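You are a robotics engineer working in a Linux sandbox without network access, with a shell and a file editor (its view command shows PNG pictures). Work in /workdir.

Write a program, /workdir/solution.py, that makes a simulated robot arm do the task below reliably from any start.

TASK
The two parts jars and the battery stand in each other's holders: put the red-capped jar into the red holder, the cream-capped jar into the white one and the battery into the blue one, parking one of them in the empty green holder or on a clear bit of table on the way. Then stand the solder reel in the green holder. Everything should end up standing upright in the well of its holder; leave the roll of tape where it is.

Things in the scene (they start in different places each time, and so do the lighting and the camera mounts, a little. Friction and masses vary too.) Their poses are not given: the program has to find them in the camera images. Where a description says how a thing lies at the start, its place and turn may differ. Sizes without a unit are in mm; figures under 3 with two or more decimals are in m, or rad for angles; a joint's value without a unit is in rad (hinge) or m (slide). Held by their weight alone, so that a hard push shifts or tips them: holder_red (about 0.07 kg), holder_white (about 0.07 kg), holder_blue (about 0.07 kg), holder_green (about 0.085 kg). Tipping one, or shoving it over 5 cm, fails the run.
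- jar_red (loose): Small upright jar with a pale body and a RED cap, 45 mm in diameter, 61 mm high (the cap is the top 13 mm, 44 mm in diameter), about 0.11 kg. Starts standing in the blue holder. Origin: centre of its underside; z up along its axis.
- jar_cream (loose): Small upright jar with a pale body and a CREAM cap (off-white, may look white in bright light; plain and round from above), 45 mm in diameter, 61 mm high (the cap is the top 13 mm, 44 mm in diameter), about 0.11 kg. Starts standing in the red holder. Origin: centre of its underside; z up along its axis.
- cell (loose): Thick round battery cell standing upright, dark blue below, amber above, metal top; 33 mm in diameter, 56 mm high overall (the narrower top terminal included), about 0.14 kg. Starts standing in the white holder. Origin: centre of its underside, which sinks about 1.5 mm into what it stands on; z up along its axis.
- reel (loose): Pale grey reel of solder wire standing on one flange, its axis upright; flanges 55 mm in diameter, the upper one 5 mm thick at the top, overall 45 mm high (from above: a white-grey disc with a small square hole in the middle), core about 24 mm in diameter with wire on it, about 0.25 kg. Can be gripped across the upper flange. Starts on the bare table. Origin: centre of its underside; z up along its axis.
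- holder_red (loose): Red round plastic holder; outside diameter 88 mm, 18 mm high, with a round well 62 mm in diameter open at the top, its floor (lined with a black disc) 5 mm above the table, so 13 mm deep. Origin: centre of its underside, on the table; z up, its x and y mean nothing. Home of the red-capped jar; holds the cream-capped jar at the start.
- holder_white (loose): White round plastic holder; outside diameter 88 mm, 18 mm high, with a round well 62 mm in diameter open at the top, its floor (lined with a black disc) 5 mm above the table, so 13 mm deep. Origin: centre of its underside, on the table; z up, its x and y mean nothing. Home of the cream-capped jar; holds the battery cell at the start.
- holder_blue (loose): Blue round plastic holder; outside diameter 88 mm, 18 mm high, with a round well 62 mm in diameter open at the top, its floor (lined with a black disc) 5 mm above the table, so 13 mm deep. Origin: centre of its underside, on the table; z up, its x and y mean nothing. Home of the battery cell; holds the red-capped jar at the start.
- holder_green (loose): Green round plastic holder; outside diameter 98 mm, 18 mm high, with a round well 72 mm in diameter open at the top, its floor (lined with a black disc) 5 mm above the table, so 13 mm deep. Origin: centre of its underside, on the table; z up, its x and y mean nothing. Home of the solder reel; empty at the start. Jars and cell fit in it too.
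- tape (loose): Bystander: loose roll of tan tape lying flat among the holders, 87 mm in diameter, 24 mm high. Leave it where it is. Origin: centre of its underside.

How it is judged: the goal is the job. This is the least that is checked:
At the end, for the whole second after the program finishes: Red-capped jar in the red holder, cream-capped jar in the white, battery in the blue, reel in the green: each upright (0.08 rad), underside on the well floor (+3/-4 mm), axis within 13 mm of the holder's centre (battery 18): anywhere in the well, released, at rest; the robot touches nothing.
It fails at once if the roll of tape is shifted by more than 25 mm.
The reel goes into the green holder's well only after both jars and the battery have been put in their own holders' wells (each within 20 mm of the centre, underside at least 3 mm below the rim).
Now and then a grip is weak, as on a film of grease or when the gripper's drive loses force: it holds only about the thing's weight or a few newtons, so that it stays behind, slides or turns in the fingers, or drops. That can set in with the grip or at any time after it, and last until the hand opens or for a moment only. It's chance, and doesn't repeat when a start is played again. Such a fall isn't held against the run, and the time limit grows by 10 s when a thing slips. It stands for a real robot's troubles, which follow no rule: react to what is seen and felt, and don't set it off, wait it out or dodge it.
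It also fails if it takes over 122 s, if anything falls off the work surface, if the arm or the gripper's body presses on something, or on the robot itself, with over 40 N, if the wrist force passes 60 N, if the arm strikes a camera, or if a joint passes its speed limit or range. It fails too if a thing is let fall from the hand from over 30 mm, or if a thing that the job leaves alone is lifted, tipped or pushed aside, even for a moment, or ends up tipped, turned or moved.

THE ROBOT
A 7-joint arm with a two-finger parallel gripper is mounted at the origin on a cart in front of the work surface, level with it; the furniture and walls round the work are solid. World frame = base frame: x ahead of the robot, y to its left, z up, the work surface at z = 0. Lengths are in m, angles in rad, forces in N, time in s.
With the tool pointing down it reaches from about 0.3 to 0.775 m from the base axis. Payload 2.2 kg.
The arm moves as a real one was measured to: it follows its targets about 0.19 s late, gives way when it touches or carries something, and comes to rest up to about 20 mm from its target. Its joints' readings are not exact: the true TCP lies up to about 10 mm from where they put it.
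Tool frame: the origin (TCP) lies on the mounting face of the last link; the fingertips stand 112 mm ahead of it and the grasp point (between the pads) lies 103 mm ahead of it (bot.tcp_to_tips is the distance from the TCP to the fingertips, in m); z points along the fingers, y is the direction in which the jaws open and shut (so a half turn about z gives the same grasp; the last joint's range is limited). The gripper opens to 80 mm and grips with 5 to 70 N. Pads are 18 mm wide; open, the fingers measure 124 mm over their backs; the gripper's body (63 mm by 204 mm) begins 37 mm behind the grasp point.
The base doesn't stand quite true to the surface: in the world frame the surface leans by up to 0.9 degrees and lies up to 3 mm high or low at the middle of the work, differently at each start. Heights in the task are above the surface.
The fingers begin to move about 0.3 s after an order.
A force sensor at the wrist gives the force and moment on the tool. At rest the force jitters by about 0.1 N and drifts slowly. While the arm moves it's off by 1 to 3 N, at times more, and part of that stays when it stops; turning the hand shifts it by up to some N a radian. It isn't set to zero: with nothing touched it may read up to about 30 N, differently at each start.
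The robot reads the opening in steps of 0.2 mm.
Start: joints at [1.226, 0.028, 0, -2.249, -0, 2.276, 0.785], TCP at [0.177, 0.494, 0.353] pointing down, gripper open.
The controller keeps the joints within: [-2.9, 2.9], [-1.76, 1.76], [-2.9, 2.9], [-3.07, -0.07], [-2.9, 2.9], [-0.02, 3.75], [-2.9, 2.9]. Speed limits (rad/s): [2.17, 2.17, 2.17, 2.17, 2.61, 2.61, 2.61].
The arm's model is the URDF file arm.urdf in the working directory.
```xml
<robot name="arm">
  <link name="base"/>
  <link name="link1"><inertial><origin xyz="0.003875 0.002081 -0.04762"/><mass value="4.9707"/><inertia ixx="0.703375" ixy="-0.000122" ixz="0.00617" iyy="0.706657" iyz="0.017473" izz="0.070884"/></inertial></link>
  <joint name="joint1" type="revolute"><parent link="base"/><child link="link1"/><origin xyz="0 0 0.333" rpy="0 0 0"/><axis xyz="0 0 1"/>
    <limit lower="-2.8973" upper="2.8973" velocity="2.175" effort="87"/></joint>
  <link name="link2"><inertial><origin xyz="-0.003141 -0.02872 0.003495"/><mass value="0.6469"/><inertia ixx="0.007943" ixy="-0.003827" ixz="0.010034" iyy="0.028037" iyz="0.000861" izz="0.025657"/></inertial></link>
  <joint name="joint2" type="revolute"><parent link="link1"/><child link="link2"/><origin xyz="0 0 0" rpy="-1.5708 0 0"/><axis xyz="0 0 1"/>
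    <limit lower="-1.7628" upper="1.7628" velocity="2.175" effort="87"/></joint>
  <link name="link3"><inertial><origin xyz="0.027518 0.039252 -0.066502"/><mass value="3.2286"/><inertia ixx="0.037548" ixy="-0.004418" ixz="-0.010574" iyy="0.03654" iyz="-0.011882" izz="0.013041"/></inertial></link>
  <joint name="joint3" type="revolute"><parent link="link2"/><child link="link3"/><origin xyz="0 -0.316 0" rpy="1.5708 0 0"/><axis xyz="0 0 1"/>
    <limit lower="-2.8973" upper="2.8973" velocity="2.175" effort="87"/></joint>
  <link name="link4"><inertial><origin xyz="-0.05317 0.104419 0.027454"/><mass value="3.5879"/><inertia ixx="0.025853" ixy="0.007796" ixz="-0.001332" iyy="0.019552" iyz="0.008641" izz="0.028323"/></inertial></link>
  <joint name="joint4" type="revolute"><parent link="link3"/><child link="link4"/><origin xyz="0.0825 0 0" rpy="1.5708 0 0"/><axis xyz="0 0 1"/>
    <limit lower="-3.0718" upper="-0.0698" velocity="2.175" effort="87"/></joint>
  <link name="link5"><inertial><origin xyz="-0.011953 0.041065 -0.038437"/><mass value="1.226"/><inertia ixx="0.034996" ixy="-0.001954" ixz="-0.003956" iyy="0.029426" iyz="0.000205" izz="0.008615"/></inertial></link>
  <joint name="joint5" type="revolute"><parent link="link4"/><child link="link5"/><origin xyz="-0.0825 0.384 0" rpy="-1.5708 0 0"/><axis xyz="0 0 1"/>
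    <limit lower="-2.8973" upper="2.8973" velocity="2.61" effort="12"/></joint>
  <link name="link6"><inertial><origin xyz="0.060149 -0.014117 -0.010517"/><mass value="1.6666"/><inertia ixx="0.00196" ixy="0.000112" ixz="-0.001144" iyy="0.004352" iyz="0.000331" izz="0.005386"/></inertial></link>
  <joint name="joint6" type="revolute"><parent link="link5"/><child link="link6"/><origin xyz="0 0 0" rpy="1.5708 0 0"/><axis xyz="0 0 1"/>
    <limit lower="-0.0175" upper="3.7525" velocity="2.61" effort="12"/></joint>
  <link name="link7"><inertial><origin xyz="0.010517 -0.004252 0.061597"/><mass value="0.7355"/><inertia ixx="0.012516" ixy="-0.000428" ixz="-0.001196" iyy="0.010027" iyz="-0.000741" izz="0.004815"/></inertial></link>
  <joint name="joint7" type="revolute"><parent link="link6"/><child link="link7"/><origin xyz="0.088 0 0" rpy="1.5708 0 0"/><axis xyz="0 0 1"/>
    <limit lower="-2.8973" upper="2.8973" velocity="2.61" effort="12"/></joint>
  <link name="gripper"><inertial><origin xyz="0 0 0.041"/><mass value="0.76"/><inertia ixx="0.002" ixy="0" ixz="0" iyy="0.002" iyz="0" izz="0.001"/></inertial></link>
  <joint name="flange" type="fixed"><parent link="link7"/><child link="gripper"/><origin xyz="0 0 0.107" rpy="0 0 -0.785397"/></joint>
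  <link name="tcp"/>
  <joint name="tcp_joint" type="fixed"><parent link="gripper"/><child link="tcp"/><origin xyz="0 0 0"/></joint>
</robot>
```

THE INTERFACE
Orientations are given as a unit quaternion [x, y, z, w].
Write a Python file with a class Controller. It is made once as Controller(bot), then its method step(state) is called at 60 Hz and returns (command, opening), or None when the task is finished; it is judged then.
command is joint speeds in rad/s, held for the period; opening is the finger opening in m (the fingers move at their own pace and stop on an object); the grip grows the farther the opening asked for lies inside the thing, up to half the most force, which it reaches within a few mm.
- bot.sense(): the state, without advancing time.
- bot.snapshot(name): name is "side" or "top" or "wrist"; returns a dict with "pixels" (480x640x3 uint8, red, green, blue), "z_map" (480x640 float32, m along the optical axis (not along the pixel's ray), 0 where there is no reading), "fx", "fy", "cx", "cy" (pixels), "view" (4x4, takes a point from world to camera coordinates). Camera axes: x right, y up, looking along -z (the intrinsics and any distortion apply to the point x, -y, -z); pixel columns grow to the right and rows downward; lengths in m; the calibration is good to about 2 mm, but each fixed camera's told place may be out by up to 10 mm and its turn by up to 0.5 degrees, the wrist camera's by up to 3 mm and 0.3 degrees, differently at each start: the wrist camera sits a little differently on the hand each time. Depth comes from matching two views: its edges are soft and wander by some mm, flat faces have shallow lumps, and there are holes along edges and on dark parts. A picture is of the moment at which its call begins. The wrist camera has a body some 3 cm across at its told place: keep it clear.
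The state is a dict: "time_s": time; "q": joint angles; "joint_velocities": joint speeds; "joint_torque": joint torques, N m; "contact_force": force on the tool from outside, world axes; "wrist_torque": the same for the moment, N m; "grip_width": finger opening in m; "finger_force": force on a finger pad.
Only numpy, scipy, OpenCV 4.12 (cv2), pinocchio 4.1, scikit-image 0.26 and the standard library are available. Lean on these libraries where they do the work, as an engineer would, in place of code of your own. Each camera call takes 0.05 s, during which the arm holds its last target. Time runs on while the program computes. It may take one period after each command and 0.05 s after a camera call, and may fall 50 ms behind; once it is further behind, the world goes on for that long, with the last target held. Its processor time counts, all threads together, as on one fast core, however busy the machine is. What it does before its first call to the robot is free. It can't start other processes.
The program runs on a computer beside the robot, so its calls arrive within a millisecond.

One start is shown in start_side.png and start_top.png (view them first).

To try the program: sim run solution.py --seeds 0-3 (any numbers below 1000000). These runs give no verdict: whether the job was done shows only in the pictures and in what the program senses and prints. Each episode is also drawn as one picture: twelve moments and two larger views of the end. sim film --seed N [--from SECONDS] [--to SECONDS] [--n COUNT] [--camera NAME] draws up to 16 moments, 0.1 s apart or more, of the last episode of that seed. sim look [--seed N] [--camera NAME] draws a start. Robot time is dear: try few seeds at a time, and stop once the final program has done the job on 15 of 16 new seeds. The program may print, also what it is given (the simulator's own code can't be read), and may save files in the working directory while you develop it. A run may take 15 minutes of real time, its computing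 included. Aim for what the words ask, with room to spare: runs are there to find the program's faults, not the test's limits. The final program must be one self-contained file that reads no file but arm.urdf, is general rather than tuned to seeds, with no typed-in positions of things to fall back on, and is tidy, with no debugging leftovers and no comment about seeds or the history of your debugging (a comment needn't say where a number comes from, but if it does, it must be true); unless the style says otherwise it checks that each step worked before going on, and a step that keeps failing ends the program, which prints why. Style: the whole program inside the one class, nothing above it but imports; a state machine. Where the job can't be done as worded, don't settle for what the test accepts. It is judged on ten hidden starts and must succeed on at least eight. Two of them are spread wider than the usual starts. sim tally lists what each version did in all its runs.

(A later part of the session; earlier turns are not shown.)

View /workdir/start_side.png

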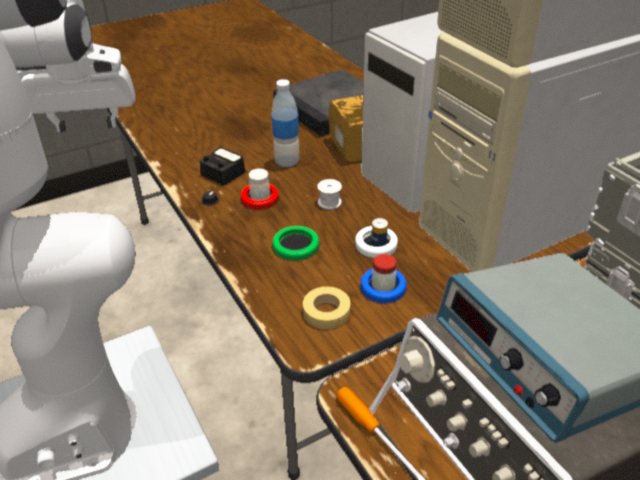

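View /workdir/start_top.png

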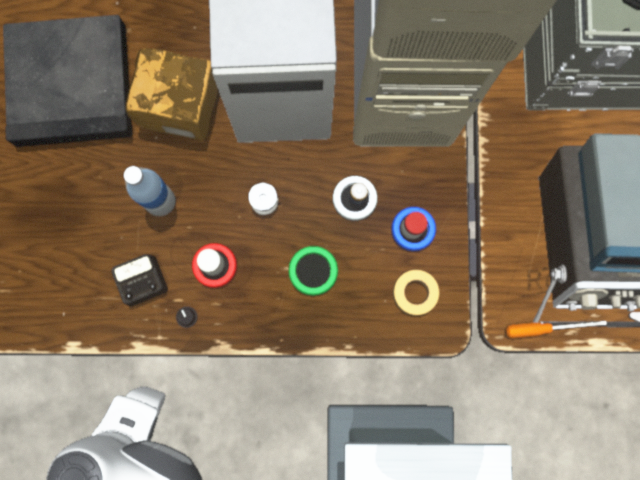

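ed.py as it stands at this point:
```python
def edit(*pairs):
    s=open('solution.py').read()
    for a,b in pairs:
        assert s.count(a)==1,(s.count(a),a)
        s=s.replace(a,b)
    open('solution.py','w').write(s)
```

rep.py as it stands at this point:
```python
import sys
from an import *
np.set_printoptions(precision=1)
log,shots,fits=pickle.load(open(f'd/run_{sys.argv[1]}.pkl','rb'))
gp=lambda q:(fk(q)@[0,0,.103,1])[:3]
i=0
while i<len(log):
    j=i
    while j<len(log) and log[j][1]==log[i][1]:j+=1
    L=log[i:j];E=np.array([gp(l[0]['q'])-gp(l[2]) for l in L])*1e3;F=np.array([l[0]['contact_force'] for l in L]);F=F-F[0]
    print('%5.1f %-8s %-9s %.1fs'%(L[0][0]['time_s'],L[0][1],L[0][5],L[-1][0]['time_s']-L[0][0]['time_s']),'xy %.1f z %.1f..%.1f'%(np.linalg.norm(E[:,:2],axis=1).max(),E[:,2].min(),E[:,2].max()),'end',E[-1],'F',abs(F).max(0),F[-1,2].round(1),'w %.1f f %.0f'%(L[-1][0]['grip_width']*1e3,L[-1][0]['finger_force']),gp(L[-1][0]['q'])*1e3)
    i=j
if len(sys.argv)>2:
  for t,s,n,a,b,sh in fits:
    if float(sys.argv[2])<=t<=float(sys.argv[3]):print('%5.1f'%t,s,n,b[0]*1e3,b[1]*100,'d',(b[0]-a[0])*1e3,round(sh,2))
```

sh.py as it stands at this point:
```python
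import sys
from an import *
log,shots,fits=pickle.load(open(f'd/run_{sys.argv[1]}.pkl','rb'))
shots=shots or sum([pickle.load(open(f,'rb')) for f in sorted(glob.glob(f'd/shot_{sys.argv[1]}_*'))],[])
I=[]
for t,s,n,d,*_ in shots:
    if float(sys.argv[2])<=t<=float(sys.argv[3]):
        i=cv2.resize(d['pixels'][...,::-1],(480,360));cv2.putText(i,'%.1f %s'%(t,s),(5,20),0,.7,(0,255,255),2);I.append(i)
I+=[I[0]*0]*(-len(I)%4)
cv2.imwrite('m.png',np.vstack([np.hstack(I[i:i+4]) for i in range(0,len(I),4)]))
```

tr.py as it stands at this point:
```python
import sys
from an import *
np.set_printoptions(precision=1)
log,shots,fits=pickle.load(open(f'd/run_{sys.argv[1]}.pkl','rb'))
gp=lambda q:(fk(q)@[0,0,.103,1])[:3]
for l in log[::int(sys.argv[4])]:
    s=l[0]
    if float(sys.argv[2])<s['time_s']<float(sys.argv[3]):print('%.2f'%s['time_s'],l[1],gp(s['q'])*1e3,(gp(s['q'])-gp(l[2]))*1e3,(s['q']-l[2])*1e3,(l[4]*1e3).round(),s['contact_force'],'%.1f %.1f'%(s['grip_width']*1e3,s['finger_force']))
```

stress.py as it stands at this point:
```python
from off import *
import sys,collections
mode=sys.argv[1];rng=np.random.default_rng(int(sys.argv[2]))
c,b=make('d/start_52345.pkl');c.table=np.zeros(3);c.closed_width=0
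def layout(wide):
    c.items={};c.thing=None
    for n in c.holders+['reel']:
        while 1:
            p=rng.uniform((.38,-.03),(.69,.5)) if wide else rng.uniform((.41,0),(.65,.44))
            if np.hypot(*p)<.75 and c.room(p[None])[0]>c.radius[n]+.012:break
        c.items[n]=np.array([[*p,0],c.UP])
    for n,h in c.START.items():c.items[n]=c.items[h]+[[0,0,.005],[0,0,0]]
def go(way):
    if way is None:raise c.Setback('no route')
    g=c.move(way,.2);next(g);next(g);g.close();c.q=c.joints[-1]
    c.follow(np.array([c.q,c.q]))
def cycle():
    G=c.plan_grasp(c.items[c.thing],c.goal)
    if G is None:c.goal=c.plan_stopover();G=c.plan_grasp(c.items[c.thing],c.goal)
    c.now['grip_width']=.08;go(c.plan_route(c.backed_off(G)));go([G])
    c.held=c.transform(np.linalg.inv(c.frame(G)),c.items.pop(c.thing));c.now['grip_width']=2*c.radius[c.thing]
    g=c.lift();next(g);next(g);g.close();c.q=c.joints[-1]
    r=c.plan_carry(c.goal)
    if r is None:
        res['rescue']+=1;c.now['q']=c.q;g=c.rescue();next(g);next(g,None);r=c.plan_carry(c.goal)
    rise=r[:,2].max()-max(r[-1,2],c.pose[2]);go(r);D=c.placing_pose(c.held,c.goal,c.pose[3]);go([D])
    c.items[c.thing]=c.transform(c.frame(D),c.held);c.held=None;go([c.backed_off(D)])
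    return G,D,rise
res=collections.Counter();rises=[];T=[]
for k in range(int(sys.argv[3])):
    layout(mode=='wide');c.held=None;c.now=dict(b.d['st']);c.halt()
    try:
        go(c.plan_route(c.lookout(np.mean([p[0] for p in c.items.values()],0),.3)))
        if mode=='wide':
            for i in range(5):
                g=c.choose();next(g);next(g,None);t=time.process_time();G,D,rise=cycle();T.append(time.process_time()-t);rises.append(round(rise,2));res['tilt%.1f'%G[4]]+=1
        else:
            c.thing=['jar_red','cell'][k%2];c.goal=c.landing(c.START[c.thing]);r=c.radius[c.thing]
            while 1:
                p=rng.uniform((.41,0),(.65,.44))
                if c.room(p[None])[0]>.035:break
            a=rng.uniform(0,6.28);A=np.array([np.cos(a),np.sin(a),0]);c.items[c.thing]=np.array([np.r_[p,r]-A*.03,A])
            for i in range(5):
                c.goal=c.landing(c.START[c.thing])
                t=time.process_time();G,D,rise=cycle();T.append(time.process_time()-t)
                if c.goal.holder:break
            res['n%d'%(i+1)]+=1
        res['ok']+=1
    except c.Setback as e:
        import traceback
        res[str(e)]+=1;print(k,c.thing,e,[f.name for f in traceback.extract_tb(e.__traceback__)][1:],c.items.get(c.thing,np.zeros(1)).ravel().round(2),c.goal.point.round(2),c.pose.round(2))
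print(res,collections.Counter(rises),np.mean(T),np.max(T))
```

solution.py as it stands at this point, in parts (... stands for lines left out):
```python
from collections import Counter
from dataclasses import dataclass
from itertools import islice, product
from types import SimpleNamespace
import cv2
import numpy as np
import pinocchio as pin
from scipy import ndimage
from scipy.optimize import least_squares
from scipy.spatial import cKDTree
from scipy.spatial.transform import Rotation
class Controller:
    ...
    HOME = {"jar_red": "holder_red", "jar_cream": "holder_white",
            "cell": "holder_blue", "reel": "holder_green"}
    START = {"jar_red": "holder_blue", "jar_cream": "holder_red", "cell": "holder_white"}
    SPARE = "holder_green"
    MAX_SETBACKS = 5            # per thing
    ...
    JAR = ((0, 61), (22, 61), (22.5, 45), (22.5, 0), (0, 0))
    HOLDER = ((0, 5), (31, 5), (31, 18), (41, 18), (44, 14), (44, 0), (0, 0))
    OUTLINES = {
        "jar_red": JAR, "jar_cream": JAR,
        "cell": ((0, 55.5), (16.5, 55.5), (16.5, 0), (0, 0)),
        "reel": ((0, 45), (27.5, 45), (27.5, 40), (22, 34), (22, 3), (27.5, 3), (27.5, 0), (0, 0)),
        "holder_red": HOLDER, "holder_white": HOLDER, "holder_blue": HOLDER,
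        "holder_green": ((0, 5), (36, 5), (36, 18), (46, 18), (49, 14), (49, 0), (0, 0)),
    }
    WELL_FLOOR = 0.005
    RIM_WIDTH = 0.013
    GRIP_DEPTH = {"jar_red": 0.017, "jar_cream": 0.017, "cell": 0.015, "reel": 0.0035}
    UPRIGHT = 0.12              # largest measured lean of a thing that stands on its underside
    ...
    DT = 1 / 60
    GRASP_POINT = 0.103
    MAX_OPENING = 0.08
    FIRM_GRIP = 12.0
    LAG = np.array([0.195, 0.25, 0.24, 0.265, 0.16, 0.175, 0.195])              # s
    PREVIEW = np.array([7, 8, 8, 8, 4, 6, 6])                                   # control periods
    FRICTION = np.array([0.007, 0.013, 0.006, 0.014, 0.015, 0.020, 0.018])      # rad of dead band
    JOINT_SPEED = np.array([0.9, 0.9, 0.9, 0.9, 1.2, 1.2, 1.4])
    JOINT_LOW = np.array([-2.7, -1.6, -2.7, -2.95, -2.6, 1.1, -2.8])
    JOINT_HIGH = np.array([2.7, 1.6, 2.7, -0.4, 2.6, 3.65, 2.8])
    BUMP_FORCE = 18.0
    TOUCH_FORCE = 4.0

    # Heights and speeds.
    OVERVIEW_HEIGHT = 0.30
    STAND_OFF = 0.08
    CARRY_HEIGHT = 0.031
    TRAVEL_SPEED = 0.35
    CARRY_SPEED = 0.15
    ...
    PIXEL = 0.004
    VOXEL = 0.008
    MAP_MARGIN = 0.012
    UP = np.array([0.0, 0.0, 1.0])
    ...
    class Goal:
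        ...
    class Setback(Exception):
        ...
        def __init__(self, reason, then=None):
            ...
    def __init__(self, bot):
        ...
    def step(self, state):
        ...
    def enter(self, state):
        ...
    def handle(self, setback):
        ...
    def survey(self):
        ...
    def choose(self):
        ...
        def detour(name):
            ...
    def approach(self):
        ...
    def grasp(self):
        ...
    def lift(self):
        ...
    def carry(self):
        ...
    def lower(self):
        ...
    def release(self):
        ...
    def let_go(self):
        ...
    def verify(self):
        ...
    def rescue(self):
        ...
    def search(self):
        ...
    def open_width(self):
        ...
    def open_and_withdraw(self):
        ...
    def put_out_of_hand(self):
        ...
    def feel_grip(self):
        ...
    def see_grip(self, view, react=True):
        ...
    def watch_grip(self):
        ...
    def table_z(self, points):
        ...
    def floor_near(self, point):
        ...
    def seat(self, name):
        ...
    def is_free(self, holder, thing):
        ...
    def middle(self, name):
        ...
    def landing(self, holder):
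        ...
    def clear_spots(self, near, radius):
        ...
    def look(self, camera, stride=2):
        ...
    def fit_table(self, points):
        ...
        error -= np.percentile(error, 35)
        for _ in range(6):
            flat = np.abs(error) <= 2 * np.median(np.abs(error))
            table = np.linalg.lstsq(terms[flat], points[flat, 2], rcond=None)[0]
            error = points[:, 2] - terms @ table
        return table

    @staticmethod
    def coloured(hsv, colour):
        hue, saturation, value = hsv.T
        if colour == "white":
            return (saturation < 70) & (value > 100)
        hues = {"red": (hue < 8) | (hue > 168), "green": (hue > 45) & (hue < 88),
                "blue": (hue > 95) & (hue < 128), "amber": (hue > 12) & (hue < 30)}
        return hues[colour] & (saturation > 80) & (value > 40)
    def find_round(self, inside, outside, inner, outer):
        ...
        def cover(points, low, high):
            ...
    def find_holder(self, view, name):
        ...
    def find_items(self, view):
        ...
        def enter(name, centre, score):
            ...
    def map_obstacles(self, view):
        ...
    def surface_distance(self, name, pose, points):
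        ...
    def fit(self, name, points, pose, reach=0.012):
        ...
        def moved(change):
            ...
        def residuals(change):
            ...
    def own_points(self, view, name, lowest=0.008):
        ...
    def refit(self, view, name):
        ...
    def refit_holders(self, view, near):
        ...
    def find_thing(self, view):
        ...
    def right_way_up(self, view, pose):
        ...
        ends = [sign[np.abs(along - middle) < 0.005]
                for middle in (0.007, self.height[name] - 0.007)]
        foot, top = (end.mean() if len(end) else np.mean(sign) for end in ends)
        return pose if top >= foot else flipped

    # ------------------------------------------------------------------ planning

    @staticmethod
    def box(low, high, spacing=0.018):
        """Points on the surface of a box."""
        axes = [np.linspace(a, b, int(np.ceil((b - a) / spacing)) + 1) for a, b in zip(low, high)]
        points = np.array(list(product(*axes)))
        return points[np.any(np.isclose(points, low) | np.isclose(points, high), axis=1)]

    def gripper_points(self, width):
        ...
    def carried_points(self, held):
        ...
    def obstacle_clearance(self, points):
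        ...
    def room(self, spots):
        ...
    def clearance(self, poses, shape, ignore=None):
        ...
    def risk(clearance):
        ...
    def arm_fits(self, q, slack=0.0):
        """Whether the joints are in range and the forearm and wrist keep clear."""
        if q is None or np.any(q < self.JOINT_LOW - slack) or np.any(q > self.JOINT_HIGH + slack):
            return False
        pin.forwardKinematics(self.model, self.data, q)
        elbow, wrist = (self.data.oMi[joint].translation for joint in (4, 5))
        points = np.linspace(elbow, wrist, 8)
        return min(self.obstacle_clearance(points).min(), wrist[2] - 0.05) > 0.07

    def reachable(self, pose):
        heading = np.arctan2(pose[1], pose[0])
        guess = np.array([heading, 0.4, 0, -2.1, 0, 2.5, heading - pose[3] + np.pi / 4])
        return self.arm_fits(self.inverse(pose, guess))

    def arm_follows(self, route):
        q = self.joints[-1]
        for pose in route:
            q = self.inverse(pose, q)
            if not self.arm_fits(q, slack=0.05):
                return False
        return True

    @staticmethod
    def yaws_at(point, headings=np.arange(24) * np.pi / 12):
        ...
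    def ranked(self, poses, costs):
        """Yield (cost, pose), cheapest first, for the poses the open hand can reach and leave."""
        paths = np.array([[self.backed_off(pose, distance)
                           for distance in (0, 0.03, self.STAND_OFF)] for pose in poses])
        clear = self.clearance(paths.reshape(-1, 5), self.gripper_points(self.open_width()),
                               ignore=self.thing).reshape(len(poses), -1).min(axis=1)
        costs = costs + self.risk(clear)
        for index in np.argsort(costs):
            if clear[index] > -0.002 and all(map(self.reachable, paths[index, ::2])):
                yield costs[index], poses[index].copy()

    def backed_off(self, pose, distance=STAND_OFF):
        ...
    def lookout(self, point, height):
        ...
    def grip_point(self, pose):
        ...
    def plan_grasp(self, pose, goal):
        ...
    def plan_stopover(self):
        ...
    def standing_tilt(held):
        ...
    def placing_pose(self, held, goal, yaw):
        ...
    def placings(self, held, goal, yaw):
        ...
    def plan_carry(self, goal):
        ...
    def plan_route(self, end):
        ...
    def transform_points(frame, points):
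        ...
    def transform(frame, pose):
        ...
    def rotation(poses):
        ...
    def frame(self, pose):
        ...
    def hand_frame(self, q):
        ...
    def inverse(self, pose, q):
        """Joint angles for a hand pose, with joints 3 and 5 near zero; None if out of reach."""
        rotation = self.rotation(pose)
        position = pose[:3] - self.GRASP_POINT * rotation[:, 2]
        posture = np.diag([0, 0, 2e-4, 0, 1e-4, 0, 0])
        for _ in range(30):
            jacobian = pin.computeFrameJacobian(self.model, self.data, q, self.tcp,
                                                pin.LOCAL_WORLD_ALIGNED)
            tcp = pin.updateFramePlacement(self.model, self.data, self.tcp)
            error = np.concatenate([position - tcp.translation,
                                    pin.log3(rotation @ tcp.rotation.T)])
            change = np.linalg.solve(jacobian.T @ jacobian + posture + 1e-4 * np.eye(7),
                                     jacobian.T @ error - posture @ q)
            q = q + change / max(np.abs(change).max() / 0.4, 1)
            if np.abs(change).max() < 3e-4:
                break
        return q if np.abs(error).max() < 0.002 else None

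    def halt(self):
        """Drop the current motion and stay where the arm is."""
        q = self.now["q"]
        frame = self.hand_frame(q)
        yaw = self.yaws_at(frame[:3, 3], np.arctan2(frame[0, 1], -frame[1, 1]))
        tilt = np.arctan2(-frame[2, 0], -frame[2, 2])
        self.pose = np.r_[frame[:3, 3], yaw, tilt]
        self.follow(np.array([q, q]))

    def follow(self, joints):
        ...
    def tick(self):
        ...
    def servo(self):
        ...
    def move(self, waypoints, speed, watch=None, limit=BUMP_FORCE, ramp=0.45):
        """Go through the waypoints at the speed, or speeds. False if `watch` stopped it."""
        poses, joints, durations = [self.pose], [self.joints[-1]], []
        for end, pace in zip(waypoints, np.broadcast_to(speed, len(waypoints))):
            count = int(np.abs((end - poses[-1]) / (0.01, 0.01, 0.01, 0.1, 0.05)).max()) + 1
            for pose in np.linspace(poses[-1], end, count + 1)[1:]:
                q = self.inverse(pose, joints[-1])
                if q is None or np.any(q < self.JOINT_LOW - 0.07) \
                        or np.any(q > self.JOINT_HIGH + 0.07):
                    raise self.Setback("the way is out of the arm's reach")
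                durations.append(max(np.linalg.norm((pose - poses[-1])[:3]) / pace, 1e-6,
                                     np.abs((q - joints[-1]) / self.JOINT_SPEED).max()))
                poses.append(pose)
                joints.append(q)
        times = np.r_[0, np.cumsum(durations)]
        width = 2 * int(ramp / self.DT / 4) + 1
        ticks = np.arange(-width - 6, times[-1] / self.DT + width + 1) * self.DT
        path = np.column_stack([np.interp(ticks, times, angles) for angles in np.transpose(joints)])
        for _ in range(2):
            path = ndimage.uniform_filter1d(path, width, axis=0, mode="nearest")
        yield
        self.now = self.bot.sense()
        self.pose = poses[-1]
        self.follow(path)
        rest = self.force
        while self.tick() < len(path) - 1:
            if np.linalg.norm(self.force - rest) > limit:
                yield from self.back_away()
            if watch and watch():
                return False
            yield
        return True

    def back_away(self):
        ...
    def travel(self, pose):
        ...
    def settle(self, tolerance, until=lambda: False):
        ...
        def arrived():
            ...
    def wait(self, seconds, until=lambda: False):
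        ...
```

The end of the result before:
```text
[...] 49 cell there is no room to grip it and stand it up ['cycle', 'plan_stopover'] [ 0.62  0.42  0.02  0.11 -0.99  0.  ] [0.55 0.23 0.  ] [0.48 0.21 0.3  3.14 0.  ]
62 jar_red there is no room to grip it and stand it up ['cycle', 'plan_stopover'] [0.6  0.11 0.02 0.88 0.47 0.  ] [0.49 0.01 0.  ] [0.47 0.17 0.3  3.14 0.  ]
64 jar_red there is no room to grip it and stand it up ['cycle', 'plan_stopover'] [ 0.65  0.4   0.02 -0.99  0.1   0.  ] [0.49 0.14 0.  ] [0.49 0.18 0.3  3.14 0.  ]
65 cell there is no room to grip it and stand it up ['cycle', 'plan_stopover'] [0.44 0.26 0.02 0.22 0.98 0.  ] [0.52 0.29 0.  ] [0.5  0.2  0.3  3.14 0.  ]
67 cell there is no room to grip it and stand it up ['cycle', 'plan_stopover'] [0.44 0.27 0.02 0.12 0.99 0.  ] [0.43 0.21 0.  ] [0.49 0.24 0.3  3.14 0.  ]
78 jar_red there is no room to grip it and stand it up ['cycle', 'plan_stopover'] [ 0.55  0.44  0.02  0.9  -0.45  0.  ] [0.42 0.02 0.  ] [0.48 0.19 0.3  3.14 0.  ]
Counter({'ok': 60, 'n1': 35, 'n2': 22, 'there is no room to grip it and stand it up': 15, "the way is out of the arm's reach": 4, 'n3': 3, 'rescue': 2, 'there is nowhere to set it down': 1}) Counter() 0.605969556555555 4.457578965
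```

```bash
cd /workdir; sed 's/^res=collections/oi=c.inverse\ndef inv(p,q):\n    r=oi(p,q);c.last=(p,q,r);return r\nc.inverse=inv\nres=collections/; s/res\[str(e)\]+=1;/res[str(e)]+=1;"reach" in str(e) and print(c.last);/' stress.py > s2.py; OMP_NUM_THREADS=1 python s2.py lying 0 40 | grep -B1 reach
```

```text
(array([0.472 , 0.0465, 0.0755, 3.091 , 0.3597]), array([-0.2016,  0.3456,  0.0902, -2.4216, -1.7568,  3.1428, -0.6861]), None)
5 cell the way is out of the arm's reach ['cycle', 'go', 'move'] [0.] [0.44 0.38 0.  ] [0.46 0.01 0.05 3.17 0.45]
--
(array([ 0.5986,  0.26  ,  0.0883,  1.4706, -1.4208]), array([-0.8561,  1.427 ,  1.1521, -1.93  ,  0.5405,  2.6428, -1.461 ]), None)
16 jar_red the way is out of the arm's reach ['cycle', 'go', 'move'] [0.] [0.6  0.27 0.  ] [0.56 0.09 0.06 0.42 0.15]
--
(array([ 0.4374, -0.005 ,  0.0618,  3.0237,  0.3046]), array([-0.383 ,  0.3556,  0.1555, -2.462 , -1.8025,  3.1353, -0.7022]), None)
20 jar_red the way is out of the arm's reach ['cycle', 'go', 'move'] [0.] [0.44 0.33 0.  ] [ 0.49 -0.01  0.06  3.12  0.45]
--
(array([ 0.5382,  0.2953,  0.1258, -0.1421, -1.0535]), array([ 1.9488,  1.5212, -1.1671, -2.0886,  2.0815,  2.9642,  0.4063]), None)
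37 cell the way is out of the arm's reach ['cycle', 'go', 'move'] [0.] [0.56 0.3  0.  ] [0.54 0.33 0.05 3.37 0.45]
Counter({'ok': 28, 'n1': 19, 'n2': 8, 'there is no room to grip it and stand it up': 7, "the way is out of the arm's reach": 4, 'rescue': 2, 'n3': 1, 'there is nowhere to set it down': 1}) Counter() 0.5881662496750003 4.189325131
```

```bash
cd /workdir; python - <<'E'
from ed import edit
s=open('solution.py').read()
def between(a,b):
    i=s.index(a);return s[i:s.index(b,i)]
edit((between("    def arm_follows(","    @staticmethod\n    def yaws_at"),'''    def arm_follows(self, route):
        return all(self.arm_fits(q, slack=0.05) for _, _, q in self.trace(route))

'''),
(between("        for end, pace in zip(","        times = np.r_"),'''        for leg, pose, q in self.trace(waypoints):
            if q is None or not self.in_range(q, slack=0.07):
                raise self.Setback("the way is out of the arm's reach")
            pace = np.broadcast_to(speed, len(waypoints))[leg]
            durations.append(max(np.linalg.norm((pose - poses[-1])[:3]) / pace, 1e-6,
                                 np.abs((q - joints[-1]) / self.JOINT_SPEED).max()))
            poses.append(pose)
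            joints.append(q)
'''),
("    def halt(self):",'''    def trace(self, waypoints):
        """Yield (leg, pose, joint angles) in small steps along the way."""
        start, q = self.pose, self.joints[-1]
        for leg, end in enumerate(waypoints):
            count = int(np.abs((end - start) / (0.01, 0.01, 0.01, 0.1, 0.05)).max()) + 1
            for pose in np.linspace(start, end, count + 1)[1:]:
                q = self.inverse(pose, q)
                yield leg, pose, q
            start = end

    def in_range(self, q, slack):
        return np.all((q > self.JOINT_LOW - slack) & (q < self.JOINT_HIGH + slack))

    def halt(self):'''),
("if q is None or np.any(q < self.JOINT_LOW - slack) or np.any(q > self.JOINT_HIGH + slack):","if q is None or not self.in_range(q, slack):"),
("""            if clear[index] > -0.002 and all(map(self.reachable, paths[index, ::2])):""","""            if (clear[index] > -0.002 and abs(poses[index, 4]) < 1.15
                    and all(map(self.reachable, paths[index, ::2]))):"""))
E
export OMP_NUM_THREADS=1
mk(){ mkdir -p v$1; sed "$2" solution.py > v$1/solution.py; cp off.py stress.py arm.urdf v$1; ln -sfn ../d v$1/d; (cd v$1; python stress.py lying 0 80 | tail -1 | sed "s/^/$1 /") ; }
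mk a 's/zzz//' & mk b 's/2.6, 3.65, 2.8/2.6, 3.0, 2.8/' & mk c 's/0, 2e-4, 0, 1e-4, 0/0, 1e-4, 0, 2e-4, 0/' & mk d 's/0, 2e-4, 0, 1e-4, 0/0, 5e-5, 0, 1e-4, 0/;s/1e-4 \* np.eye/1e-5 * np.eye/' ; wait
```

```text
a Counter({'ok': 63, 'n2': 33, 'n1': 30, 'there is no room to grip it and stand it up': 15, 'rescue': 1, 'there is nowhere to set it down': 1, 'no route': 1}) Counter() 0.7476155923505152 3.930500012
d Counter({'ok': 64, 'n2': 34, 'n1': 30, 'there is no room to grip it and stand it up': 15, 'rescue': 1, 'there is nowhere to set it down': 1}) Counter() 0.8488331759795923 4.574547967000001
c Counter({'ok': 64, 'n2': 34, 'n1': 30, 'there is no room to grip it and stand it up': 15, 'rescue': 1, 'there is nowhere to set it down': 1}) Counter() 0.9035165690204072 5.875304919000001
b Counter({'ok': 51, 'there is no room to grip it and stand it up': 27, 'n2': 27, 'n1': 20, 'rescue': 5, 'n3': 4, 'no route': 1, 'there is nowhere to set it down': 1}) Counter() 1.1506071063863639 5.499647545000002
```

```bash
cd /workdir; rm -rf va vb vc vd s2.py; sed -i 's/0, 2e-4, 0, 1e-4, 0/0, 1e-4, 0, 2e-4, 0/' solution.py; cat > fault.py <<'E'
Dev=Controller
class Controller(Dev):
    CARRY_HEIGHT=.027
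    LAY='jar_cream';DROP='cell'
    laid=0;dropped=0
    def approach(s):
        if s.thing==s.LAY and not s.laid:
            s.laid=1;P=s.items[s.thing]
            for spot,h in product(sorted(s.clear_spots(P[0],.05),key=lambda g:-s.room(g.point[None,:2])[0]),(2.2,3.,4.)):
                g=s.Goal(spot.point-.03*np.array([np.cos(h),np.sin(h),0]),heading=h)
                if s.plan_grasp(P,g) is not None:s.goal=g;print('lay',g.point*1e3,h);break
        return (yield from super().approach())
    def verify(s):
        if s.laid==1:
            s.laid=2;print('laid',s.items[s.thing]*100);return s.search
        return (yield from super().verify())
    def find_thing(s,v):
        r=super().find_thing(v);print('found',r,s.items[s.thing].ravel()*100);return r
    def watch_grip(s):
        if s.thing==s.DROP and not s.dropped and s.tick()>.4*len(s.joints):s.dropped=s.now['time_s'];s.keep=s.opening;s.opening=s.closed_width+.004
        if s.dropped>0 and s.now['time_s']>s.dropped+.25:s.opening=s.keep;s.dropped=-1
        if s.dropped<=0:super().watch_grip()
E
python mkdev.py fault.py; sim run dev.py --seeds 13
```

```text
seed 13: ran (74.26 s, 9.61 s of it while the program computed)
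  peaks (forces smoothed over 0.04 s; joint_speed as a share of its limit): {'wrist_N': 4.25, 'joint_speed': 0.54}
  printed:
    lay [550.1 -32.5   3.7] 2.2
    10.9 s, carry (jar_cream): there is no way to its goal
    laid [[ 42.8   7.7   0.9]
     [ -1.1  -1.3 100. ]]
    found True [ 43.1   7.4   0.8   0.6  -0.6 100. ]
    46.3 s, carry (cell): the grip is giving way (slid 1 mm, turned 0.01 rad, 0 N)
    46.7 s, lower (cell): it left the fingers
    found True [  51.3   18.1    2.1    2.7 -100.    -1.1]
    53.4 s, grasp (cell): the fingers did not close on it
    60.0 s, grasp (cell): the fingers did not close on it
    65.9 s, grasp (cell): the fingers did not close on it
    67.5 s, approach (cell): there is no room to grip it and stand it up
    Giving up: there is no room to grip it and stand it up
    tag 28453 shots 34
    jar_red holder_red [0.6 0.3 4.7] 0.009
    jar_cream holder_green [137.  -13.5   4.2] 0.006
    cell None [-65.9  46.   17.1] 1.567
    reel None [ 126.5 -231.3   -0.4] 0.05
seed 13 drawn, picture: /workdir/pics/film_14_13.png
1 run
```

```bash
cd /workdir; python rep.py 28453 45 70 | tail -150 | grep -v search; python sh.py 28453 45.5 70; python tr.py 28453 51.5 54.5 6
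```

View /workdir/m.png

View /workdir/pics/film_14_13.png

```text
  0.1 survey   None      3.2s xy 2.6 z -4.6..5.2 end [ 0.2  1.3 -0. ] F [3.7 3.6 2.4] 0.6 w 79.9 f 0 [484.9 172.8 300. ]
  3.4 choose   None      0.0s xy 1.9 z 0.7..0.7 end [0.5 1.9 0.7] F [0. 0. 0.] 0.0 w 79.9 f 0 [485.2 173.4 300.7]
  3.6 approach jar_cream 3.6s xy 8.5 z -13.6..3.6 end [ 2.  -2.6  1.4] F [2.9 1.7 1.4] -0.6 w 73.0 f 0 [394.9  91.2 120.6]
  7.2 grasp    jar_cream 2.7s xy 11.8 z -1.7..2.2 end [ 0.2 -0.4 -0.3] F [1.  1.7 1.6] -0.6 w 44.4 f 35 [428.5  75.3  52.9]
 10.0 lift     jar_cream 0.9s xy 3.1 z -2.9..-0.3 end [-1.1  1.9 -0.3] F [1.2 0.8 1.4] -0.3 w 44.4 f 35 [427.1  77.6  76.2]
 10.9 rescue   jar_cream 0.0s xy 0.0 z 0.0..0.0 end [0. 0. 0.] F [0. 0. 0.] 0.0 w 44.4 f 35 [427.2  77.5  76.3]
 11.0 lower    jar_cream 2.6s xy 7.2 z -0.2..2.1 end [ 1.  -0.6  2.1] F [1.  2.4 4.8] 4.8 w 44.4 f 35 [427.6  75.3  53.1]
 13.6 release  jar_cream 1.8s xy 12.7 z -4.9..1.3 end [-1.8  2.6 -1.4] F [2.4 2.5 5.4] -3.2 w 73.0 f 0 [384.6 101.6 117.4]
 18.9 choose   jar_cream 0.0s xy 3.5 z -1.2..-1.2 end [-0.6  3.4 -1.2] F [0. 0. 0.] 0.0 w 79.9 f 0 [398.3  75.3 178.8]
 19.0 approach jar_cream 1.0s xy 3.5 z -1.6..2.4 end [ 1.5  1.2 -1.4] F [1.4 0.9 1.6] 0.0 w 73.0 f 0 [432.7  74.7 130.9]
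 20.1 grasp    jar_cream 2.0s xy 4.3 z -2.6..1.4 end [ 1.1  0.1 -0.3] F [1.2 1.4 1.1] 0.8 w 44.2 f 35 [431.7  73.6  51.7]
 22.1 lift     jar_cream 0.8s xy 1.1 z -4.0..0.9 end [ 0.2 -0.   0.9] F [0.9 1.1 3. ] -1.8 w 44.6 f 17 [430.8  73.4  75. ]
 23.0 carry    jar_cream 2.8s xy 6.9 z -6.0..5.6 end [ 2.5 -0.4  1.3] F [2.4 1.7 2.1] 1.0 w 44.6 f 17 [567.2 290.1  77.2]
 25.8 lower    jar_cream 2.4s xy 3.4 z -2.0..2.5 end [-0.5 -0.7  2.1] F [0.7 1.1 2.8] 2.8 w 44.6 f 17 [561.5 291.8  52.7]
 28.2 release  jar_cream 1.6s xy 5.8 z -1.0..2.4 end [-0.1 -0.1 -0.9] F [1.1 0.8 3.6] -2.0 w 73.0 f 0 [560.7 291.6 131.8]
 29.9 verify   jar_cream 0.0s xy 0.2 z -0.8..-0.8 end [-0.1 -0.1 -0.8] F [0. 0. 0.] 0.0 w 73.0 f 0 [560.7 291.6 131.8]
 29.9 choose   jar_cream 0.0s xy 0.2 z -0.8..-0.8 end [-0.1 -0.2 -0.8] F [0. 0. 0.] 0.0 w 73.0 f 0 [560.7 291.6 131.8]
 29.9 approach jar_red   1.2s xy 4.0 z -2.3..1.9 end [-2.4  1.3 -0.7] F [1.2 3.1 1.5] 0.0 w 73.0 f 0 [575.5 139.9 132.4]
 31.2 grasp    jar_red   2.0s xy 4.9 z -4.5..4.1 end [1.4 0.4 0.2] F [1.6 1.4 1.5] -0.2 w 44.2 f 35 [577.2 139.7  52.3]
 33.2 lift     jar_red   0.8s xy 1.5 z -3.2..0.6 end [-0.2  0.1  0.6] F [0.7 0.7 3.1] -1.4 w 44.2 f 35 [575.6 139.3  75.4]
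 34.1 carry    jar_red   2.3s xy 3.6 z -3.8..3.7 end [1.3 0.1 3. ] F [2.4 1.5 2.2] -0.3 w 44.2 f 35 [433.7  73.1  78. ]
 36.5 lower    jar_red   2.0s xy 1.7 z -0.5..2.3 end [0.5 0.1 2.3] F [1.3 0.6 4.2] 4.2 w 44.2 f 35 [432.1  73.3  52.3]
 38.6 release  jar_red   1.7s xy 6.1 z -3.4..0.0 end [-1.6  0.1 -0.6] F [1.  1.7 4.3] -2.3 w 73.0 f 0 [429.4  73.4 131.7]
 40.2 verify   jar_red   0.0s xy 1.5 z -0.5..-0.5 end [-1.5  0.1 -0.5] F [0. 0. 0.] 0.0 w 73.0 f 0 [429.5  73.4 131.8]
 40.3 choose   jar_red   0.0s xy 1.5 z -0.4..-0.4 end [-1.5  0.1 -0.4] F [0. 0. 0.] 0.0 w 73.0 f 0 [429.5  73.4 131.9]
 40.3 approach cell      1.6s xy 4.6 z -4.1..3.2 end [1.4 0.3 0. ] F [2.6 2.8 1.2] 0.4 w 61.0 f 0 [425.2 305.9 130. ]
 41.9 grasp    cell      2.0s xy 5.2 z -4.5..2.6 end [ 0.9  0.5 -0.2] F [1.4 1.1 1. ] 0.1 w 32.4 f 35 [421.1 308.1  50.4]
 44.0 lift     cell      0.8s xy 1.3 z -3.8..0.9 end [0.3 0.  0.9] F [0.9 0.7 3.1] -1.6 w 32.4 f 35 [420.5 307.7  73.3]
 44.8 carry    cell      1.4s xy 5.1 z -1.8..4.5 end [ 0.  -1.9  0.3] F [1.5 2.8 2.2] 0.5 w 32.4 f 35 [500.4 216.6  92.1]
 46.3 rescue   cell      0.0s xy 0.0 z 0.0..0.0 end [0. 0. 0.] F [0. 0. 0.] 0.0 w 34.9 f 0 [507.5 208.9  92.4]
 46.4 lower    cell      0.3s xy 16.7 z -1.3..2.8 end [-2.4  7.5 -1.3] F [2.3 3.2 2.1] -1.4 w 27.2 f 0 [506.2 215.6  91. ]
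 48.5 choose   cell      0.0s xy 2.0 z 0.2..0.2 end [-1.8 -0.9  0.2] F [0. 0. 0.] 0.0 w 78.2 f 0 [473.8 205.3 180.2]
 48.7 approach cell      2.7s xy 11.3 z -6.2..2.3 end [ 2.5 -1.3  1.3] F [3.5 2.3 2. ] -0.2 w 61.0 f 0 [517.8 115.1 105.2]
 51.4 grasp    cell      2.0s xy 4.9 z 0.1..1.9 end [1.1 0.2 0.1] F [1.2 1.4 3.9] 3.4 w 44.4 f 34 [515.1 134.9  25.2]
 53.4 let_go   cell      1.6s xy 5.1 z -2.1..0.9 end [-1.5  0.8  0.4] F [2.2 2.5 5.5] -3.0 w 61.0 f 0 [514.5 111.9 101.8]
 55.0 choose   cell      0.0s xy 1.4 z 0.3..0.3 end [-1.4  0.4  0.3] F [0. 0. 0.] 0.0 w 61.0 f 0 [514.6 111.5 101.8]
 55.0 approach cell      2.7s xy 11.8 z -1.3..2.4 end [-0.6  2.1  0.8] F [1.1 2.5 1.7] -0.1 w 61.0 f 0 [513.  148.7 105. ]
 57.8 grasp    cell      2.2s xy 3.8 z -3.5..1.5 end [0.9 0.2 0.1] F [1.8 0.9 3.9] 3.7 w 44.6 f 35 [513.4 138.9  27.5]
 60.0 let_go   cell      1.5s xy 4.3 z -1.1..1.2 end [-0.7 -2.  -0.4] F [2.4 1.1 5.3] -3.8 w 61.0 f 0 [512.3 148.9 106.2]
 61.5 choose   cell      0.0s xy 2.1 z -0.4..-0.4 end [-0.8 -1.9 -0.4] F [0. 0. 0.] 0.0 w 61.0 f 0 [512.2 149.  106.2]
 61.5 approach cell      2.4s xy 10.7 z -2.8..0.4 end [-0.2 -1.5 -0.2] F [1.1 1.5 1.7] -0.4 w 61.0 f 0 [512.  125.2 106.3]
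 64.0 grasp    cell      1.9s xy 3.9 z -1.4..3.0 end [1.3 0.4 0.1] F [1.8 1.9 4.5] 4.2 w 44.6 f 34 [510.  137.4  26.4]
 65.9 let_go   cell      1.5s xy 4.2 z -1.9..1.3 end [-3.3  1.7 -1.5] F [2.5 2.  5.8] -4.9 w 61.0 f 0 [506.4 126.9 103.9]
 67.4 choose   cell      0.0s xy 3.5 z -1.3..-1.3 end [-3.1  1.5 -1.3] F [0. 0. 0.] 0.0 w 61.0 f 0 [506.6 126.8 104.1]
 67.5          cell      0.0s xy 0.0 z 0.0..0.0 end [0. 0. 0.] F [0. 0. 0.] 0.0 w 61.0 f 0 [506.9 126.6 104.4]
 45.4 carry cell [ 1.7  1.6 40.8] [   0.4   -0.7 -100. ] d [0.1 0.  0. ] 1.0
 45.9 carry cell [ 1.8  1.7 40.8] [   0.1   -1.2 -100. ] d [0.1 0.1 0. ] 1.0
 46.3 carry cell [ 1.6  1.7 40.8] [   0.5   -0.9 -100. ] d [-0.2  0.  -0. ] 1.0
 46.4 lower cell [ 1.5  1.2 59.4] [   0.8   -0.5 -100. ] d [-0.1 -0.4 18.6] 0.96
 51.4 approach cell [512.6 175.1  17.9] [  3.3 -99.9   0.5] d [-0.8 -5.4 -3.1] 1.0
 51.4 approach holder_blue [573.7 131.6   2. ] [ -0.7   0.4 100. ] d [-1.1 -2.5 -1.4] 1.0
 57.8 approach cell [513.3 179.1  20.4] [  -2.1 -100.    -0.1] d [0.7 4.1 2.5] 0.92
 64.0 approach cell [507.8 177.5  19.2] [   2.1 -100.     0.4] d [-5.5 -1.6 -1.3] 0.9
51.56 grasp [517.7 115.7 105.3] [ 2.4 -0.6  1.4] [-3.9  0.2  2.7  2.6  2.4  4.2  3.6] [-12. -15.   8.  -4.   1.   7.  17.] [-2.7 24.2  6.6] 61.0 0.0
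51.66 grasp [517.1 115.9 104.4] [ 1.8 -0.6  1.1] [-2.7 -0.1  1.5  2.   4.2  2.6  2.5] [-11. -15.   7.  -5.   0.   6.  16.] [-2.6 24.   7.6] 61.0 0.0
51.76 grasp [515.  117.1 100.1] [-0.2  0.4  0.2] [ 1.4 -0.4 -1.3  1.4 10.2 -4.9 -0.8] [-11. -15.   7.  -5.  -3.   6.  16.] [-2.2 23.7  7.9] 61.0 0.0
51.86 grasp [514.8 118.4  92.7] [-0.2  0.9  0.4] [ 3.7 -1.5 -1.9  0.4 10.4 -2.3  3.2] [-12. -14.   8.  -6.  -6.   8.  16.] [-2.9 23.9  7.4] 61.0 0.0
51.96 grasp [515.3 117.7  82.7] [ 0.5 -1.1  0.8] [ 4.5 -3.9 -5.3 -1.9  7.3  3.5  2.4] [-13. -13.   9.  -6.  -9.   7.  14.] [-2.6 24.5  7.1] 61.0 0.0
52.06 grasp [515.3 116.8  72.2] [ 0.6 -4.   0.9] [ 2.4 -6.2 -8.1 -3.2  5.4  2.5 -3.4] [-15. -12.  11.  -4. -11.   6.  15.] [-2.6 23.9  7.4] 61.0 0.0
52.16 grasp [515.4 118.9  62. ] [ 0.9 -4.6  1.3] [-1.4 -6.2 -5.9 -1.7  2.7 -1.5 -2.5] [-15.  -9.  14.  -4. -13.   6.  16.] [-3.1 23.9  7.1] 61.0 0.0
52.26 grasp [515.9 123.4  51.8] [ 1.5 -3.4  1.6] [-6.  -4.2  0.2 -1.3 -0.1  1.6 -1.1] [-13.  -7.  15.  -3. -13.   6.  16.] [-3.  24.3  7.3] 61.0 0.0
52.36 grasp [515.7 128.6  41.7] [ 1.3 -1.5  1.8] [-10.9  -1.7   7.5  -1.4  -0.6   3.3  -0.8] [-10.  -7.  13.  -3. -13.   5.  17.] [-3.3 24.4  5.8] 61.0 0.0
52.46 grasp [515.4 132.6  33.1] [ 1.2 -0.1  1.8] [-13.    0.1  11.3  -0.4  -2.5   1.8  -1.5] [ -7.  -6.  10.  -2. -12.   4.  17.] [-2.2 24.2  6.7] 61.0 0.0
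52.56 grasp [516.3 134.8  28.4] [2.2 0.6 1.9] [-10.9   1.4  10.5   1.9  -2.6   3.2  -2.5] [ -3.  -7.   6.  -3. -11.   3.  18.] [-2.1 24.   6.6] 61.0 0.0
52.66 grasp [516.2 135.5  26.7] [2.1 0.9 1.6] [-7.7  1.5  8.3  2.8 -1.2  2.  -2.4] [ -0.  -7.   3.  -4. -11.   2.  19.] [-2.6 23.7  6.8] 61.0 0.0
52.76 grasp [515.6 135.7  25.8] [1.5 1.  0.8] [-4.5  2.3  5.5  2.8 -1.1  1.9 -2.5] [  2.  -8.   1.  -5. -10.   2.  20.] [-2.5 24.1  6.9] 61.0 0.0
52.86 grasp [515.5 135.6  25.7] [1.4 0.9 0.6] [-3.8  2.4  4.7  2.7 -1.1  1.9 -2.5] [  3.  -9.  -1.  -6. -10.   1.  20.] [-2.8 23.9  7.1] 61.0 0.0
52.96 grasp [515.5 135.2  25.6] [1.5 0.6 0.5] [-3.8  2.4  4.2  2.7 -1.1  1.9 -2.5] [  5. -10.  -2.  -6.  -9.   0.  21.] [-2.7 24.2  6.9] 61.0 0.0
53.06 grasp [515.5 134.9  25.5] [1.5 0.3 0.4] [-3.8  2.4  3.6  2.7 -1.1  1.9 -2.5] [  6. -10.  -4.  -7.  -9.  -0.  22.] [-2.8 23.9  6.8] 61.0 0.0
53.16 grasp [515.3 134.8  25.3] [1.3 0.2 0.3] [-3.8  2.4  3.4  2.3 -1.1  1.9 -2.5] [  7. -11.  -5.  -8.  -9.  -1.  23.] [-2.6 24.   7. ] 56.2 0.1
53.26 grasp [515.3 134.8  25.2] [1.2 0.1 0.2] [-3.4  2.4  2.9  2.3 -1.1  1.9 -2.5] [  9. -12.  -6.  -9.  -8.  -2.  24.] [-3.8 23.1  7.6] 46.9 2.4
53.36 grasp [515.1 134.9  25.2] [1.1 0.2 0.1] [-3.1  2.4  2.8  2.  -1.1  1.9 -2.4] [ 10. -13.  -7. -10.  -8.  -2.  25.] [-3.6 23.4 10.2] 44.4 33.8
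53.46 let_go [515.1 134.9  25.2] [-0. -0. -0.] [ 0. -0. -0. -0. -0. -0. -0.] [ 10. -13.  -7. -10.  -8.  -2.  25.] [-3.4 23.3 10.4] 44.4 33.8
53.56 let_go [515.1 134.9  25.2] [-0. -0. -0.] [-0.  0. -0. -0.  0.  0.  0.] [ 10. -13.  -7. -10.  -8.  -2.  25.] [-3.4 23.4 10.3] 44.4 33.8
53.66 let_go [515.1 134.9  25.2] [-0.  0. -0.] [ 0.  0.  0. -0. -0. -0.  0.] [ 10. -13.  -7. -10.  -8.  -2.  25.] [-3.6 23.5 10.3] 44.4 33.8
53.76 let_go [515.1 134.9  25.2] [-0. -0. -0.] [ 0.  0. -0. -0.  0. -0.  0.] [ 10. -13.  -7. -10.  -8.  -2.  25.] [-2.9 24.   7. ] 47.9 0.0
53.86 let_go [515.1 134.9  25.2] [-0.  0. -0.] [ 0.  0. -0. -0. -0. -0. -0.] [ 10. -13.  -7. -10.  -8.  -2.  25.] [-2.6 24.1  7.2] 56.9 0.0
53.96 let_go [515.1 134.9  25.2] [-0.  0. -0.] [ 0.  0.  0. -0. -0. -0. -0.] [ 10. -13.  -7. -10.  -8.  -2.  25.] [-2.7 24.2  6.8] 60.5 0.0
54.06 let_go [515.4 134.8  25.7] [ 0.3  0.1 -0.3] [ 0.9  1.1 -0.6  0.5 -1.3  1.9  0.8] [ 10. -13.  -7. -10.  -7.  -3.  25.] [-2.4 23.7  7. ] 61.0 0.0
54.16 let_go [516.8 134.1  29.1] [ 1.5  0.8 -1.2] [ 5.6  4.8 -4.1  3.4 -8.4  6.9  5.6] [  9. -14.  -6. -11.  -6.  -4.  24.] [-2.5 24.1  5.7] 61.0 0.0
54.26 let_go [517.9 132.4  38.2] [ 2.3  2.3 -2.1] [ 12.1   8.6  -7.8   7.8 -16.2   7.5  14.4] [  5. -17.  -4. -13.  -2.  -7.  21.] [-2.8 25.4  5. ] 61.0 0.0
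54.36 let_go [519.  128.2  52.5] [ 3.2  2.3 -1.3] [ 13.1   8.   -8.6  10.1 -13.2   4.8  12.9] [  2. -20.  -1. -16.   1.  -9.  17.] [-2.  25.4  6. ] 61.0 0.0
54.46 let_go [519.5 120.5  68.2] [ 3.6 -0.8  0.2] [  9.5   3.  -10.2   8.9 -12.    0.5   9.8] [ -1. -22.   2. -19.   5. -10.  14.] [-1.9 24.5  7.7] 61.0 0.0
```

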